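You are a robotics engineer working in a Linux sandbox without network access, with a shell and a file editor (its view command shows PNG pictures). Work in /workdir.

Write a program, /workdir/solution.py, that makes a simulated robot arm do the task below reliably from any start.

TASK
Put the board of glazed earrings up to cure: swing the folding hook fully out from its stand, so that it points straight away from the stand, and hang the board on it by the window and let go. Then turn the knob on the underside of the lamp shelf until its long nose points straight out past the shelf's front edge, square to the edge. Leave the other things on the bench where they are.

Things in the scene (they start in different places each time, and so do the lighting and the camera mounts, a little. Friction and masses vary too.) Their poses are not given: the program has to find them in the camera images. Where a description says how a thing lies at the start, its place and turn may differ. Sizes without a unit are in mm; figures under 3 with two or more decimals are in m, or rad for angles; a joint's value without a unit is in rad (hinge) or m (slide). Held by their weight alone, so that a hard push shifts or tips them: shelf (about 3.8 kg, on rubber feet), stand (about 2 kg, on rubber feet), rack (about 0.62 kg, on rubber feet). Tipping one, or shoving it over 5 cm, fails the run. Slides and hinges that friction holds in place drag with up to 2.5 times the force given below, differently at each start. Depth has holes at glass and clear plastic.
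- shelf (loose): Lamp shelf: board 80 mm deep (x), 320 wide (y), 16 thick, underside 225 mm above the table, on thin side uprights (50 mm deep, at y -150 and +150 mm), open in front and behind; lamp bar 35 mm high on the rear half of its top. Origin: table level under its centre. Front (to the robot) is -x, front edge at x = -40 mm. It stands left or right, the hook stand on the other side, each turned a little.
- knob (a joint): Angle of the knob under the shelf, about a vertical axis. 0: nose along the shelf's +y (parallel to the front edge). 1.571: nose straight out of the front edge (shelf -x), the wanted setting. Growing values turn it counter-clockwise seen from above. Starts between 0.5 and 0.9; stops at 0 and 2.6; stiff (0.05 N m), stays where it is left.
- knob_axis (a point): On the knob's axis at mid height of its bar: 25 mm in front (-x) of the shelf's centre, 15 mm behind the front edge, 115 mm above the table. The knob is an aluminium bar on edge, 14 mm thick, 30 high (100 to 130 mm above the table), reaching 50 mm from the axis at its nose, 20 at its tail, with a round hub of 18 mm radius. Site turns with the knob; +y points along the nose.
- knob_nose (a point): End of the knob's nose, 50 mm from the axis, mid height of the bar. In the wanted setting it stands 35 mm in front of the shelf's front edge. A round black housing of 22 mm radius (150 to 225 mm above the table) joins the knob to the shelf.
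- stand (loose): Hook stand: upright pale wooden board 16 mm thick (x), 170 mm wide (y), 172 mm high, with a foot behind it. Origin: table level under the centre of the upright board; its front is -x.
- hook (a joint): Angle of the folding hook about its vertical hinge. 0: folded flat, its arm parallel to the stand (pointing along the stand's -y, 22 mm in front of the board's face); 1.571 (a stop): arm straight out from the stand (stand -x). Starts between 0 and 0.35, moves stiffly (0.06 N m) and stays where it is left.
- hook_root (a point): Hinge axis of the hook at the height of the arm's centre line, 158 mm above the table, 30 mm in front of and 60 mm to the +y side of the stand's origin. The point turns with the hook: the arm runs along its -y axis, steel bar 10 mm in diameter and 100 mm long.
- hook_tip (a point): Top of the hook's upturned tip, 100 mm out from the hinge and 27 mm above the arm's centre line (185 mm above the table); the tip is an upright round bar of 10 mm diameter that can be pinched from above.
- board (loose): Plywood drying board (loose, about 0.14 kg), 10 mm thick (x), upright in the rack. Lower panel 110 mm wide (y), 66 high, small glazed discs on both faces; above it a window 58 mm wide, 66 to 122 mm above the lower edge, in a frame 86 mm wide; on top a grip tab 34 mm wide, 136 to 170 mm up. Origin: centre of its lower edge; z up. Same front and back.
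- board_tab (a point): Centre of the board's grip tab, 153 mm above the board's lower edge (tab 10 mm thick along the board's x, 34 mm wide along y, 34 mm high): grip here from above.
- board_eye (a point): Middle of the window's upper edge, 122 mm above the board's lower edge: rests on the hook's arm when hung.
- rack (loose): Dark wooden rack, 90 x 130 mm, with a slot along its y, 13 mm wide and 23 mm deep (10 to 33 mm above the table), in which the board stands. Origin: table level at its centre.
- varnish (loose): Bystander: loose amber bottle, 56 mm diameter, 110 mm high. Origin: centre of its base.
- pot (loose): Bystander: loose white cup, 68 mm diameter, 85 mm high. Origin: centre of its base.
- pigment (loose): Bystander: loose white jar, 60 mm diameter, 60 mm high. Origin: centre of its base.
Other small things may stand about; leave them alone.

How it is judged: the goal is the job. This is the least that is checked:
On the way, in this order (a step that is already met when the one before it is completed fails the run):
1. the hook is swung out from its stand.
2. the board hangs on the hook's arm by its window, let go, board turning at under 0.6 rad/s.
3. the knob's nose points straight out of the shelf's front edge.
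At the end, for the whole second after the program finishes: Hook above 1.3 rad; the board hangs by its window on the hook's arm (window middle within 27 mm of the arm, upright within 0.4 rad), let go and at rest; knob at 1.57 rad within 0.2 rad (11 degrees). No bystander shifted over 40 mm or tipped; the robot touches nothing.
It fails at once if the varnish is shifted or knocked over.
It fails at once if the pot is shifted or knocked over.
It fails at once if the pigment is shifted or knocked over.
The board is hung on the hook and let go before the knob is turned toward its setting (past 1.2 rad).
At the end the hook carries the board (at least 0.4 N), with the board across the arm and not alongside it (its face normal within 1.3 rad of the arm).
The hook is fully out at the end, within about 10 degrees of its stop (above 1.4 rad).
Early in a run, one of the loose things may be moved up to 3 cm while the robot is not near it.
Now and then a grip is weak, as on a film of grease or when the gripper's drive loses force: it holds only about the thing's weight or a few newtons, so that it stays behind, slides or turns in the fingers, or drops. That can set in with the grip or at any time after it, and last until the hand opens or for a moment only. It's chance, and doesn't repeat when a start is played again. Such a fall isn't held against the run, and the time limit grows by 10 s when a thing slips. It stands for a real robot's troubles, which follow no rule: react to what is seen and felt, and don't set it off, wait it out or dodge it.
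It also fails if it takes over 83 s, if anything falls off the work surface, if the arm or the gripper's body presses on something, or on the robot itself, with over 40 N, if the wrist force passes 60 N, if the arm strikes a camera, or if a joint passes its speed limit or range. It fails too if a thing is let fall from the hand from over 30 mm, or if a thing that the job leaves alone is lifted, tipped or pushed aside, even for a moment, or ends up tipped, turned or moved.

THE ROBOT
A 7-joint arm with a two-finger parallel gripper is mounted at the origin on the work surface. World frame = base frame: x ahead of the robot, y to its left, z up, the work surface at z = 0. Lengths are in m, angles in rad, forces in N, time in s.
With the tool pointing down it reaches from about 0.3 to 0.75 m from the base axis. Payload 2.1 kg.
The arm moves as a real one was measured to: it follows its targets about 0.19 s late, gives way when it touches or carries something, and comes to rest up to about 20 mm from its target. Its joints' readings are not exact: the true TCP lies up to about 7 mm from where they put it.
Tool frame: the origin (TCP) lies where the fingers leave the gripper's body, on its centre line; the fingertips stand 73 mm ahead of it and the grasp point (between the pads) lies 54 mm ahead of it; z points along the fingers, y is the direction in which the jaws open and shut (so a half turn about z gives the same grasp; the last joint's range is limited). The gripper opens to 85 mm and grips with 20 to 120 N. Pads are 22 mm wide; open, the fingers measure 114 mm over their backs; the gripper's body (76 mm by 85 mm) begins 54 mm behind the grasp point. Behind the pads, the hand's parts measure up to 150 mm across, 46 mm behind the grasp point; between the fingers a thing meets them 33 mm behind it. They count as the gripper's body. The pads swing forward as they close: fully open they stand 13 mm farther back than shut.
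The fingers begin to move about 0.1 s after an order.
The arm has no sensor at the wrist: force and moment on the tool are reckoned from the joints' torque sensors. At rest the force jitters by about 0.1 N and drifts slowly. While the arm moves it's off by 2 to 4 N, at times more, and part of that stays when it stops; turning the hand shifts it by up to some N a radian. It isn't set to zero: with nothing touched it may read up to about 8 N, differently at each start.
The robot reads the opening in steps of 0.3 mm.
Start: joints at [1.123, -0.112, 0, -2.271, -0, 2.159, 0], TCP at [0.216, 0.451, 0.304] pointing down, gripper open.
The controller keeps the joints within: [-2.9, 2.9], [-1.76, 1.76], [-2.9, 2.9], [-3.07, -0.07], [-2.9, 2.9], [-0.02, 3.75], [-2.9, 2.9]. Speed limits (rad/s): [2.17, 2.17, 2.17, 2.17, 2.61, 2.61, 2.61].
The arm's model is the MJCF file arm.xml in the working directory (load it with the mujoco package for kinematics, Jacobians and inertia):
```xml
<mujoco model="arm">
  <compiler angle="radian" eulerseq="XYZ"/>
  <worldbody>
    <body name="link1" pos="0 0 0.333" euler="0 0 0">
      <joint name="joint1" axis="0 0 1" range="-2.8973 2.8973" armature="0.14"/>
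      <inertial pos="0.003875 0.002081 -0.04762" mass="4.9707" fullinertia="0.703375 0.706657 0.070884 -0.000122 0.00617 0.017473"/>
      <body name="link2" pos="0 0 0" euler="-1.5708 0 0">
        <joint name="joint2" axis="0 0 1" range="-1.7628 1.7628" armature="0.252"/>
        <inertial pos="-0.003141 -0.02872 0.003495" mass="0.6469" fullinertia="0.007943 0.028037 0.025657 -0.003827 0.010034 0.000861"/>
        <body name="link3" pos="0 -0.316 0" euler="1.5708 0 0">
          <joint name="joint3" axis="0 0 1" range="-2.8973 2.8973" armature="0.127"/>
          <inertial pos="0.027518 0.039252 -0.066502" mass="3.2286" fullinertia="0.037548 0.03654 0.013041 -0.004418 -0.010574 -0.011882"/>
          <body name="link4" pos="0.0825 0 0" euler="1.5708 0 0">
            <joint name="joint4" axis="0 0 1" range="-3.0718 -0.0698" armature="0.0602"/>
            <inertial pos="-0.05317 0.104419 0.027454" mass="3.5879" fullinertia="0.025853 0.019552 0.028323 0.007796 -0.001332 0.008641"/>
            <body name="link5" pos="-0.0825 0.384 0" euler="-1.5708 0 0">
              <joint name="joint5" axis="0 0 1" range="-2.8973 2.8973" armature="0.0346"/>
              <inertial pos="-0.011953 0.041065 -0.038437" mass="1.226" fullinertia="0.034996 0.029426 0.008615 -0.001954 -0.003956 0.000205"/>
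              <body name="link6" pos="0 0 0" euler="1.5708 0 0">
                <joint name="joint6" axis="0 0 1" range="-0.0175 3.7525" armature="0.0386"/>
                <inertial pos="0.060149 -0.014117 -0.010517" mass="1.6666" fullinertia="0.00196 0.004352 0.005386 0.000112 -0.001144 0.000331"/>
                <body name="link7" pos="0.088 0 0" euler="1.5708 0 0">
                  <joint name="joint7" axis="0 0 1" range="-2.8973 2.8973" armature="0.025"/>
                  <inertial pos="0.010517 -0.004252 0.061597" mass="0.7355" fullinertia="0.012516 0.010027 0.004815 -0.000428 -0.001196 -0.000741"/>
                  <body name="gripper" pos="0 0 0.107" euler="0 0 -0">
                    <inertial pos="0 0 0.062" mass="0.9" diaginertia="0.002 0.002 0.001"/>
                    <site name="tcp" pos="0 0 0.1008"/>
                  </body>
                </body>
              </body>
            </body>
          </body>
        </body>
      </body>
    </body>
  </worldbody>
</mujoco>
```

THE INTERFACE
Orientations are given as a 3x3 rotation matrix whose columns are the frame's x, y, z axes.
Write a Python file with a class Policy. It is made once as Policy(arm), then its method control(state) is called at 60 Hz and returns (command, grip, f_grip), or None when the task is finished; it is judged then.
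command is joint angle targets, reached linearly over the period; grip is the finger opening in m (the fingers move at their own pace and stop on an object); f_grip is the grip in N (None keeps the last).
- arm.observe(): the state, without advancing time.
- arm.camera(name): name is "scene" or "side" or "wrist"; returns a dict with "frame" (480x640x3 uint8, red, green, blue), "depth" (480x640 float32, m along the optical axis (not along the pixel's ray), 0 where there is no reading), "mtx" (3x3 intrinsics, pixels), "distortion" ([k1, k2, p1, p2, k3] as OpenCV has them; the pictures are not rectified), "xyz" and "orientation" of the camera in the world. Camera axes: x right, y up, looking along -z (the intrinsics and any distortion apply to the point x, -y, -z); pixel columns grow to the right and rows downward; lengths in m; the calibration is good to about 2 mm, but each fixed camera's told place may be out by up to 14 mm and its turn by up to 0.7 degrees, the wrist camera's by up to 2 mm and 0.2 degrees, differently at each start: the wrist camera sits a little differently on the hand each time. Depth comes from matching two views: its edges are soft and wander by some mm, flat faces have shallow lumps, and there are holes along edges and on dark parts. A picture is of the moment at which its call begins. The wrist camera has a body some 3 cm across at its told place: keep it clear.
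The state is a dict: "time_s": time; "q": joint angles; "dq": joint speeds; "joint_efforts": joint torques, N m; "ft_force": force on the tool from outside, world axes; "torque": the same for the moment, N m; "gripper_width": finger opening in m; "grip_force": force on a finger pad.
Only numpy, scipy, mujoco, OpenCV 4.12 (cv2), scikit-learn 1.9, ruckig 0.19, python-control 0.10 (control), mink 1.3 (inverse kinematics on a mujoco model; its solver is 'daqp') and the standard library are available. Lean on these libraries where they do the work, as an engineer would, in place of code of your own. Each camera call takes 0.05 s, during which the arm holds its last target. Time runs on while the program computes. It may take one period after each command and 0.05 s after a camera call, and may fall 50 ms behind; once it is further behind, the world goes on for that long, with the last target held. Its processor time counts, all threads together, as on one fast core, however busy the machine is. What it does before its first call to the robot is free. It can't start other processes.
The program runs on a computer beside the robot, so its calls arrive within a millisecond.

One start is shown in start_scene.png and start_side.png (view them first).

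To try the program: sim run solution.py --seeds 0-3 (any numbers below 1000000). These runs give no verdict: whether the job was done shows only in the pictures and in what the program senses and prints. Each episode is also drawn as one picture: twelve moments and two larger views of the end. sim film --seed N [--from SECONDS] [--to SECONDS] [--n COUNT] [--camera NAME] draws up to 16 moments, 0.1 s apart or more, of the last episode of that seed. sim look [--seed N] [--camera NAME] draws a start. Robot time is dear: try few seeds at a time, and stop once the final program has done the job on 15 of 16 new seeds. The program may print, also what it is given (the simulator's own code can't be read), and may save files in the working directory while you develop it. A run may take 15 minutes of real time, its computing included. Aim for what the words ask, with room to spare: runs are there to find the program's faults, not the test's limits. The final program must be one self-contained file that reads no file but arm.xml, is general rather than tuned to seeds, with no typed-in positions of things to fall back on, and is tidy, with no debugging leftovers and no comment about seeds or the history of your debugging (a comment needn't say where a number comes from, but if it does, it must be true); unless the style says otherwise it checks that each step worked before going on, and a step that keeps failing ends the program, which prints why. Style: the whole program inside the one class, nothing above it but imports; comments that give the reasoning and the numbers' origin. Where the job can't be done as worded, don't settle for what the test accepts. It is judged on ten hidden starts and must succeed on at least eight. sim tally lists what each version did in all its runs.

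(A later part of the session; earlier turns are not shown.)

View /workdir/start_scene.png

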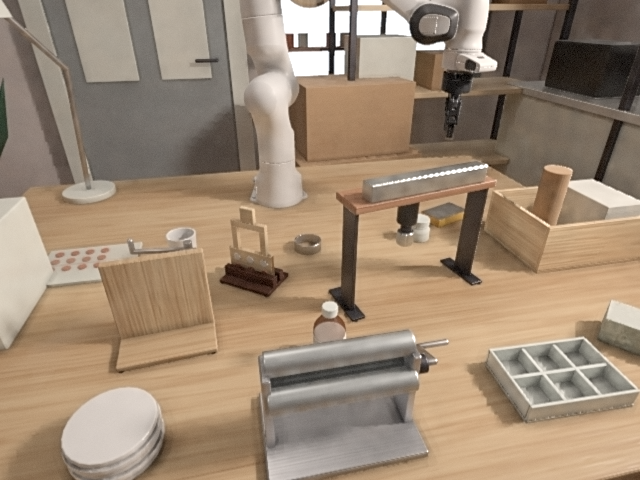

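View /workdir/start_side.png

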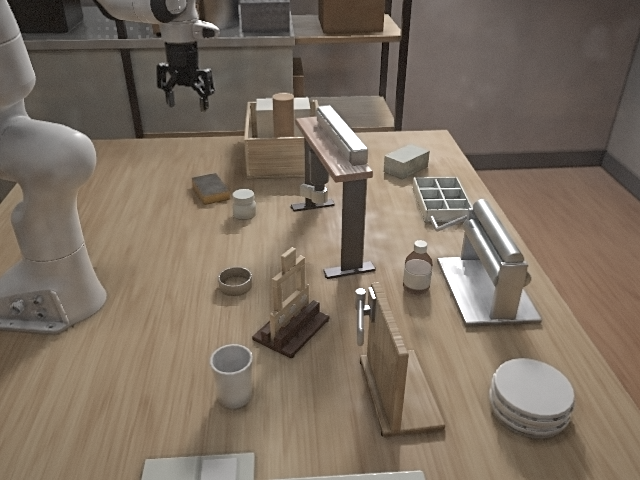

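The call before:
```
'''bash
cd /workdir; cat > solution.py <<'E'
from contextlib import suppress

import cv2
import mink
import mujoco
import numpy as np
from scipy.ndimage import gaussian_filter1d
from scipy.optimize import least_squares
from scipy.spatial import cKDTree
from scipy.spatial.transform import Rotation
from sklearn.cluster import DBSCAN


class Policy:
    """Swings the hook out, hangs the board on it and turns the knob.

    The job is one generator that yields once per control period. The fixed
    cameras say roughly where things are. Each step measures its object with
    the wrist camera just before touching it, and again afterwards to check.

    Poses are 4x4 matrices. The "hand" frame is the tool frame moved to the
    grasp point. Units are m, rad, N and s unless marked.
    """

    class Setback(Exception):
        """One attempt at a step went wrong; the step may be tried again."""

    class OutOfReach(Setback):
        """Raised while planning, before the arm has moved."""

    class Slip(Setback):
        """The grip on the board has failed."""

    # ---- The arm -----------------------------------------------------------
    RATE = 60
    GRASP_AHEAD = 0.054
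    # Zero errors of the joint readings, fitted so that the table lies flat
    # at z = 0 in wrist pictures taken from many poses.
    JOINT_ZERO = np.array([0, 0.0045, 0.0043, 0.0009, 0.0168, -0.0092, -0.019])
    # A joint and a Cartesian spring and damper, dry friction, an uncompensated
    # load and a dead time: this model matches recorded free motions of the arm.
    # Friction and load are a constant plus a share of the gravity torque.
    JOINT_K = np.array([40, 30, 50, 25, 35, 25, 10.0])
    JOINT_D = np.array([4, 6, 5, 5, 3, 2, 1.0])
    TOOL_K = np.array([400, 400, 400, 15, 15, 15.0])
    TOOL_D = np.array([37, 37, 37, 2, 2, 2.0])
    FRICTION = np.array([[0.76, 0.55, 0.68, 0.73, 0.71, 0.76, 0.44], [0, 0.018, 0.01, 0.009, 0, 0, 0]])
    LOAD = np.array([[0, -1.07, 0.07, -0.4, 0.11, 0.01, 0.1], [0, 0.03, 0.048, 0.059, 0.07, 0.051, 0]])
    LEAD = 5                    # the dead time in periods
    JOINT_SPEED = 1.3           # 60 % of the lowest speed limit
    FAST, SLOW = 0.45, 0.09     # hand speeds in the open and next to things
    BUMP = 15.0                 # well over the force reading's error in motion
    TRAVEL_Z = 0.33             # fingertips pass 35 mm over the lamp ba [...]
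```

```text
seed 4: ran (39.84 s, 0.72 s of it while the program computed)
  peaks (forces smoothed over 0.04 s; joint_speed as a share of its limit): {'wrist_N': 4.68, 'joint_speed': 0.54}
  printed:
          2.0 STAND xyzZa [586.8 315.4  -2.9] [-0.125  0.     0.   ] 0.063 moved [-0.   4.3  0. ] cov 0.83
          3.1 STAND xyzZa [604.1 305.6  -2.7] [-0.127  0.     0.   ] 0.062 moved [-0.   5.9 -0.2] cov 0.74
          4.4 STAND xyzZa [604.1 305.4  -2.7] [-0.127  0.     0.   ] 0.067 moved [-0.1  4.5  0.1] cov 0.73
          10.8 STAND xyzZa [604.7 307.2  -3. ] [-0.129  0.     0.   ] 1.555 moved [ 0.1 -0.2  0.1] cov 0.87
     10.8 s  hook out at 1.55 rad
          12.7 BOARD xyzYZ [413.3 149.8   7.3] [ 0.546  0.    -0.   ] None moved [-0.2 -0.  -2.7] cov 1.0
     19.2 s  threading at a lean of 0.0 rad, 48 mm to spare
          19.3 STAND xyzZa [602.1 305.3  -3.1] [-0.127  0.     0.   ] 1.585 moved [ 0.1 -0.2  0.2] cov 0.84
          20.9 STAND xyzZa [602.1 305.2  -3.2] [-0.131  0.     0.   ] 1.564 moved [ 0.1 -0.2  1.7] cov 0.77
          27.9 BOARD xyzXYZ [526.  376.5  38.2] [-0.115  0.004 -0.01 ] None moved [ 0.3  1.1 -0.5] cov 1.0
          27.9 STAND xyzZa [604.8 307.4  -3. ] [-0.131  0.     0.   ] 1.55 moved [-0.   0.4 -0. ] cov 0.71
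     27.9 s  board hangs, hook at 1.55 rad
          31.4 SHELF xyzZa [ 6.066e+02 -2.816e+02 -1.000e-01] [-0.36  0.    0.  ] 0.883 moved [0.  0.1 0.5] cov 0.32
          38.4 SHELF xyzZa [ 6.065e+02 -2.817e+02  2.000e-01] [-0.358  0.     0.   ] 1.442 moved [0.1 0.  0.6] cov 0.29
     38.4 s  knob at 1.50 rad
     38.4 s  done
    ID 1799223753945741419
seed 5: ran (50.85 s, 0.78 s of it while the program computed)
  peaks (forces smoothed over 0.04 s; joint_speed as a share of its limit): {'wrist_N': 4.33, 'joint_speed': 0.6}
  printed:
          3.1 STAND xyzZa [ 535.8 -310.7   -2.1] [-0.039  0.     0.   ] 0.055 moved [-0.   6.5  0.1] cov 0.81
          4.2 STAND xyzZa [ 510.  -299.3   -1.9] [-0.042  0.     0.   ] 0.064 moved [-0.1  4.9  0.1] cov 0.64
          5.6 STAND xyzZa [ 509.7 -299.4   -2. ] [-0.04  0.    0.  ] 0.062 moved [-0.1  0.8  0.1] cov 0.73
          12.1 STAND xyzZa [ 509.3 -298.5   -2.2] [-0.045  0.     0.   ] 1.567 moved [ 0. -0. -0.] cov 0.86
     12.1 s  hook out at 1.57 rad
          13.7 BOARD xyzYZ [471.6  53.1   8. ] [ 0.383 -0.001  0.   ] None moved [-0.  -0.1 -2. ] cov 1.0
     19.1 s  hang the board: the grip is weak
          22.5 BOARD xyzYZ [471.4  51.6   8. ] [ 0.387 -0.001  0.   ] None moved [ 0.  -0.9 -2. ] cov 1.0
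     29.2 s  threading at a lean of 0.5 rad, 15 mm to spare
          29.3 STAND xyzZa [ 512.  -301.7   -1.4] [-0.05  0.    0.  ] 1.576 moved [0.1 0.5 0.3] cov 0.86
          30.9 STAND xyzZa [ 511.6 -301.6   -1.5] [-0.048  0.     0.   ] 1.576 moved [ 0.  -0.3  0.4] cov 0.83
          38.4 BOARD xyzXYZ [ 428.8 -232.7   38.8] [-0.056  0.002  0.028] None moved [-1.   4.6 -1.7] cov 1.0
          38.4 STAND xyzZa [ 509.2 -298.7   -2.4] [-0.047  0.     0.   ] 1.564 moved [-0.  -0.4 -0. ] cov 0.71
     38.4 s  board hangs, hook at 1.56 rad
          42.3 SHELF xyzZa [590.8 261.3  -0.6] [0.16 0.   0.  ] 0.833 moved [0.  0.1 0.3] cov 0.33
          49.3 SHELF xyzZa [ 5.909e+02  2.613e+02 -5.000e-01] [0.164 0.    0.   ] 1.423 moved [-0.   0.   0.8] cov 0.28
     49.3 s  knob at 1.49 rad
     49.3 s  done
    ID 1799223753943235625
seed 6: ran (39.76 s, 0.79 s of it while the program computed)
  peaks (forces smoothed over 0.04 s; joint_speed as a share of its limit): {'wrist_N': 6.15, 'joint_speed': 0.59}
  printed:
          2.0 STAND xyzZa [597.3 325.9  -0.9] [-0.064  0.     0.   ] 0.369 moved [-0.   2.9 -0.1] cov 0.76
          3.1 STAND xyzZa [ 6.214e+02  3.218e+02 -6.000e-01] [-0.067  0.     0.   ] 0.302 moved [-0.   3.5 -0. ] cov 0.72
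          4.5 STAND xyzZa [ 6.211e+02  3.222e+02 -5.000e-01] [-0.067  0.     0.   ] 0.302 moved [-0.   1.2  0.1] cov 0.71
          10.5 STAND xyzZa [621.2 324.8  -0.9] [-0.071  0.     0.   ] 1.544 moved [ 0.  -0.5  0.1] cov 0.87
     10.5 s  hook out at 1.54 rad
          12.2 BOARD xyzYZ [539.3  64.8   8.8] [-0.458  0.002 -0.   ] None moved [-0.3  1.1 -1.2] cov 1.0
     18.8 s  threading at a lean of 0.0 rad, 47 mm to spare
          18.9 STAND xyzZa [622.3 319.7  -2.1] [-0.071  0.     0.   ] 1.579 moved [0.1 0.  0.1] cov 0.84
          20.5 STAND xyzZa [622.4 319.4  -1.1] [-0.071  0.     0.   ] 1.573 moved [0.1 0.  0.6] cov 0.81
          27.1 BOARD xyzXYZ [542.7 389.4  40.1] [-0.071  0.003  0.007] None moved [ 0.6  4.1 -0.8] cov 1.0
          27.1 STAND xyzZa [621.1 325.1  -0.7] [-0.067  0.     0.   ] 1.552 moved [-0.   1.8  0.1] cov 0.7
     27.1 s  board hangs, hook at 1.55 rad
          31.1 SHELF xyzZa [ 5.196e+02 -2.163e+02  5.000e-01] [0.184 0.    0.   ] 0.581 moved [0.  0.  0.3] cov 0.4
          38.2 SHELF xyzZa [ 5.196e+02 -2.164e+02  5.000e-01] [0.183 0.    0.   ] 1.479 moved [-0.1  0.   0.4] cov 0.37
     38.2 s  knob at 1.55 rad
     38.2 s  done
    ID 1799223753945650298
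seed 7: ran (40.42 s, 0.85 s of it while the program computed)
  peaks (forces smoothed over 0.04 s; joint_speed as a share of its limit): {'wrist_N': 3.54, 'joint_speed': 0.58}
  printed:
          3.1 STAND xyzZa [ 5.868e+02 -3.156e+02  1.000e-01] [0.134 0.    0.   ] 0.225 moved [-0.1  3.1 -0.1] cov 0.79
          4.2 STAND xyzZa [ 5.87e+02 -3.16e+02  1.00e-01] [0.131 0.    0.   ] 0.221 moved [0.  4.8 0.1] cov 0.69
          5.4 STAND xyzZa [ 5.866e+02 -3.158e+02 -1.000e-01] [0.132 0.    0.   ] 0.22 moved [-0.   5.   0.2] cov 0.71
          11.6 STAND xyzZa [ 5.866e+02 -3.147e+02  1.000e-01] [0.127 0.    0.   ] 1.562 moved [ 0.1 -1.3  0.2] cov 0.86
     11.6 s  hook out at 1.56 rad
          13.4 BOARD xyzYZ [ 537.4 -110.2   10.2] [-0.284  0.004 -0.   ] None moved [-0.3  1.1  0.2] cov 1.0
     19.7 s  threading at a lean of 0.0 rad, 48 mm to spare
          19.8 STAND xyzZa [ 5.877e+02 -3.171e+02 -1.000e-01] [0.123 0.    0.   ] 1.573 moved [0.1 0.1 0. ] cov 0.85
          21.4 STAND xyzZa [ 5.873e+02 -3.166e+02 -4.000e-01] [0.126 0.    0.   ] 1.573 moved [ 0.1 -0.1  0.3] cov 0.82
          28.4 BOARD xyzXYZ [ 495.3 -266.    41. ] [ 0.131  0.    -0.001] None moved [ 0.1  1.7 -0.6] cov 1.0
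          28.4 STAND xyzZa [ 5.863e+02 -3.148e+02  1.000e-01] [0.128 0.    0.   ] 1.573 moved [-0.   0.7  0.1] cov 0.71
     28.4 s  board hangs, hook at 1.57 rad
          32.1 SHELF xyzZa [ 6.346e+02  1.687e+02 -1.000e-01] [-0.355  0.     0.   ] 0.822 moved [-0.1  0.1  0.5] cov 0.38
          38.9 SHELF xyzZa [ 6.347e+02  1.687e+02 -2.000e-01] [-0.354  0.     0.   ] 1.54 moved [-0.   0.1  0.3] cov 0.39
     38.9 s  knob at 1.52 rad
     38.9 s  done
    ID 1799223753941111512
seed 4 drawn, picture: /workdir/pics/film_42_4.png
seed 5 drawn, picture: /workdir/pics/film_42_5.png
seed 6 drawn, picture: /workdir/pics/film_42_6.png
seed 7 drawn, picture: /workdir/pics/film_42_7.png
4 run
```

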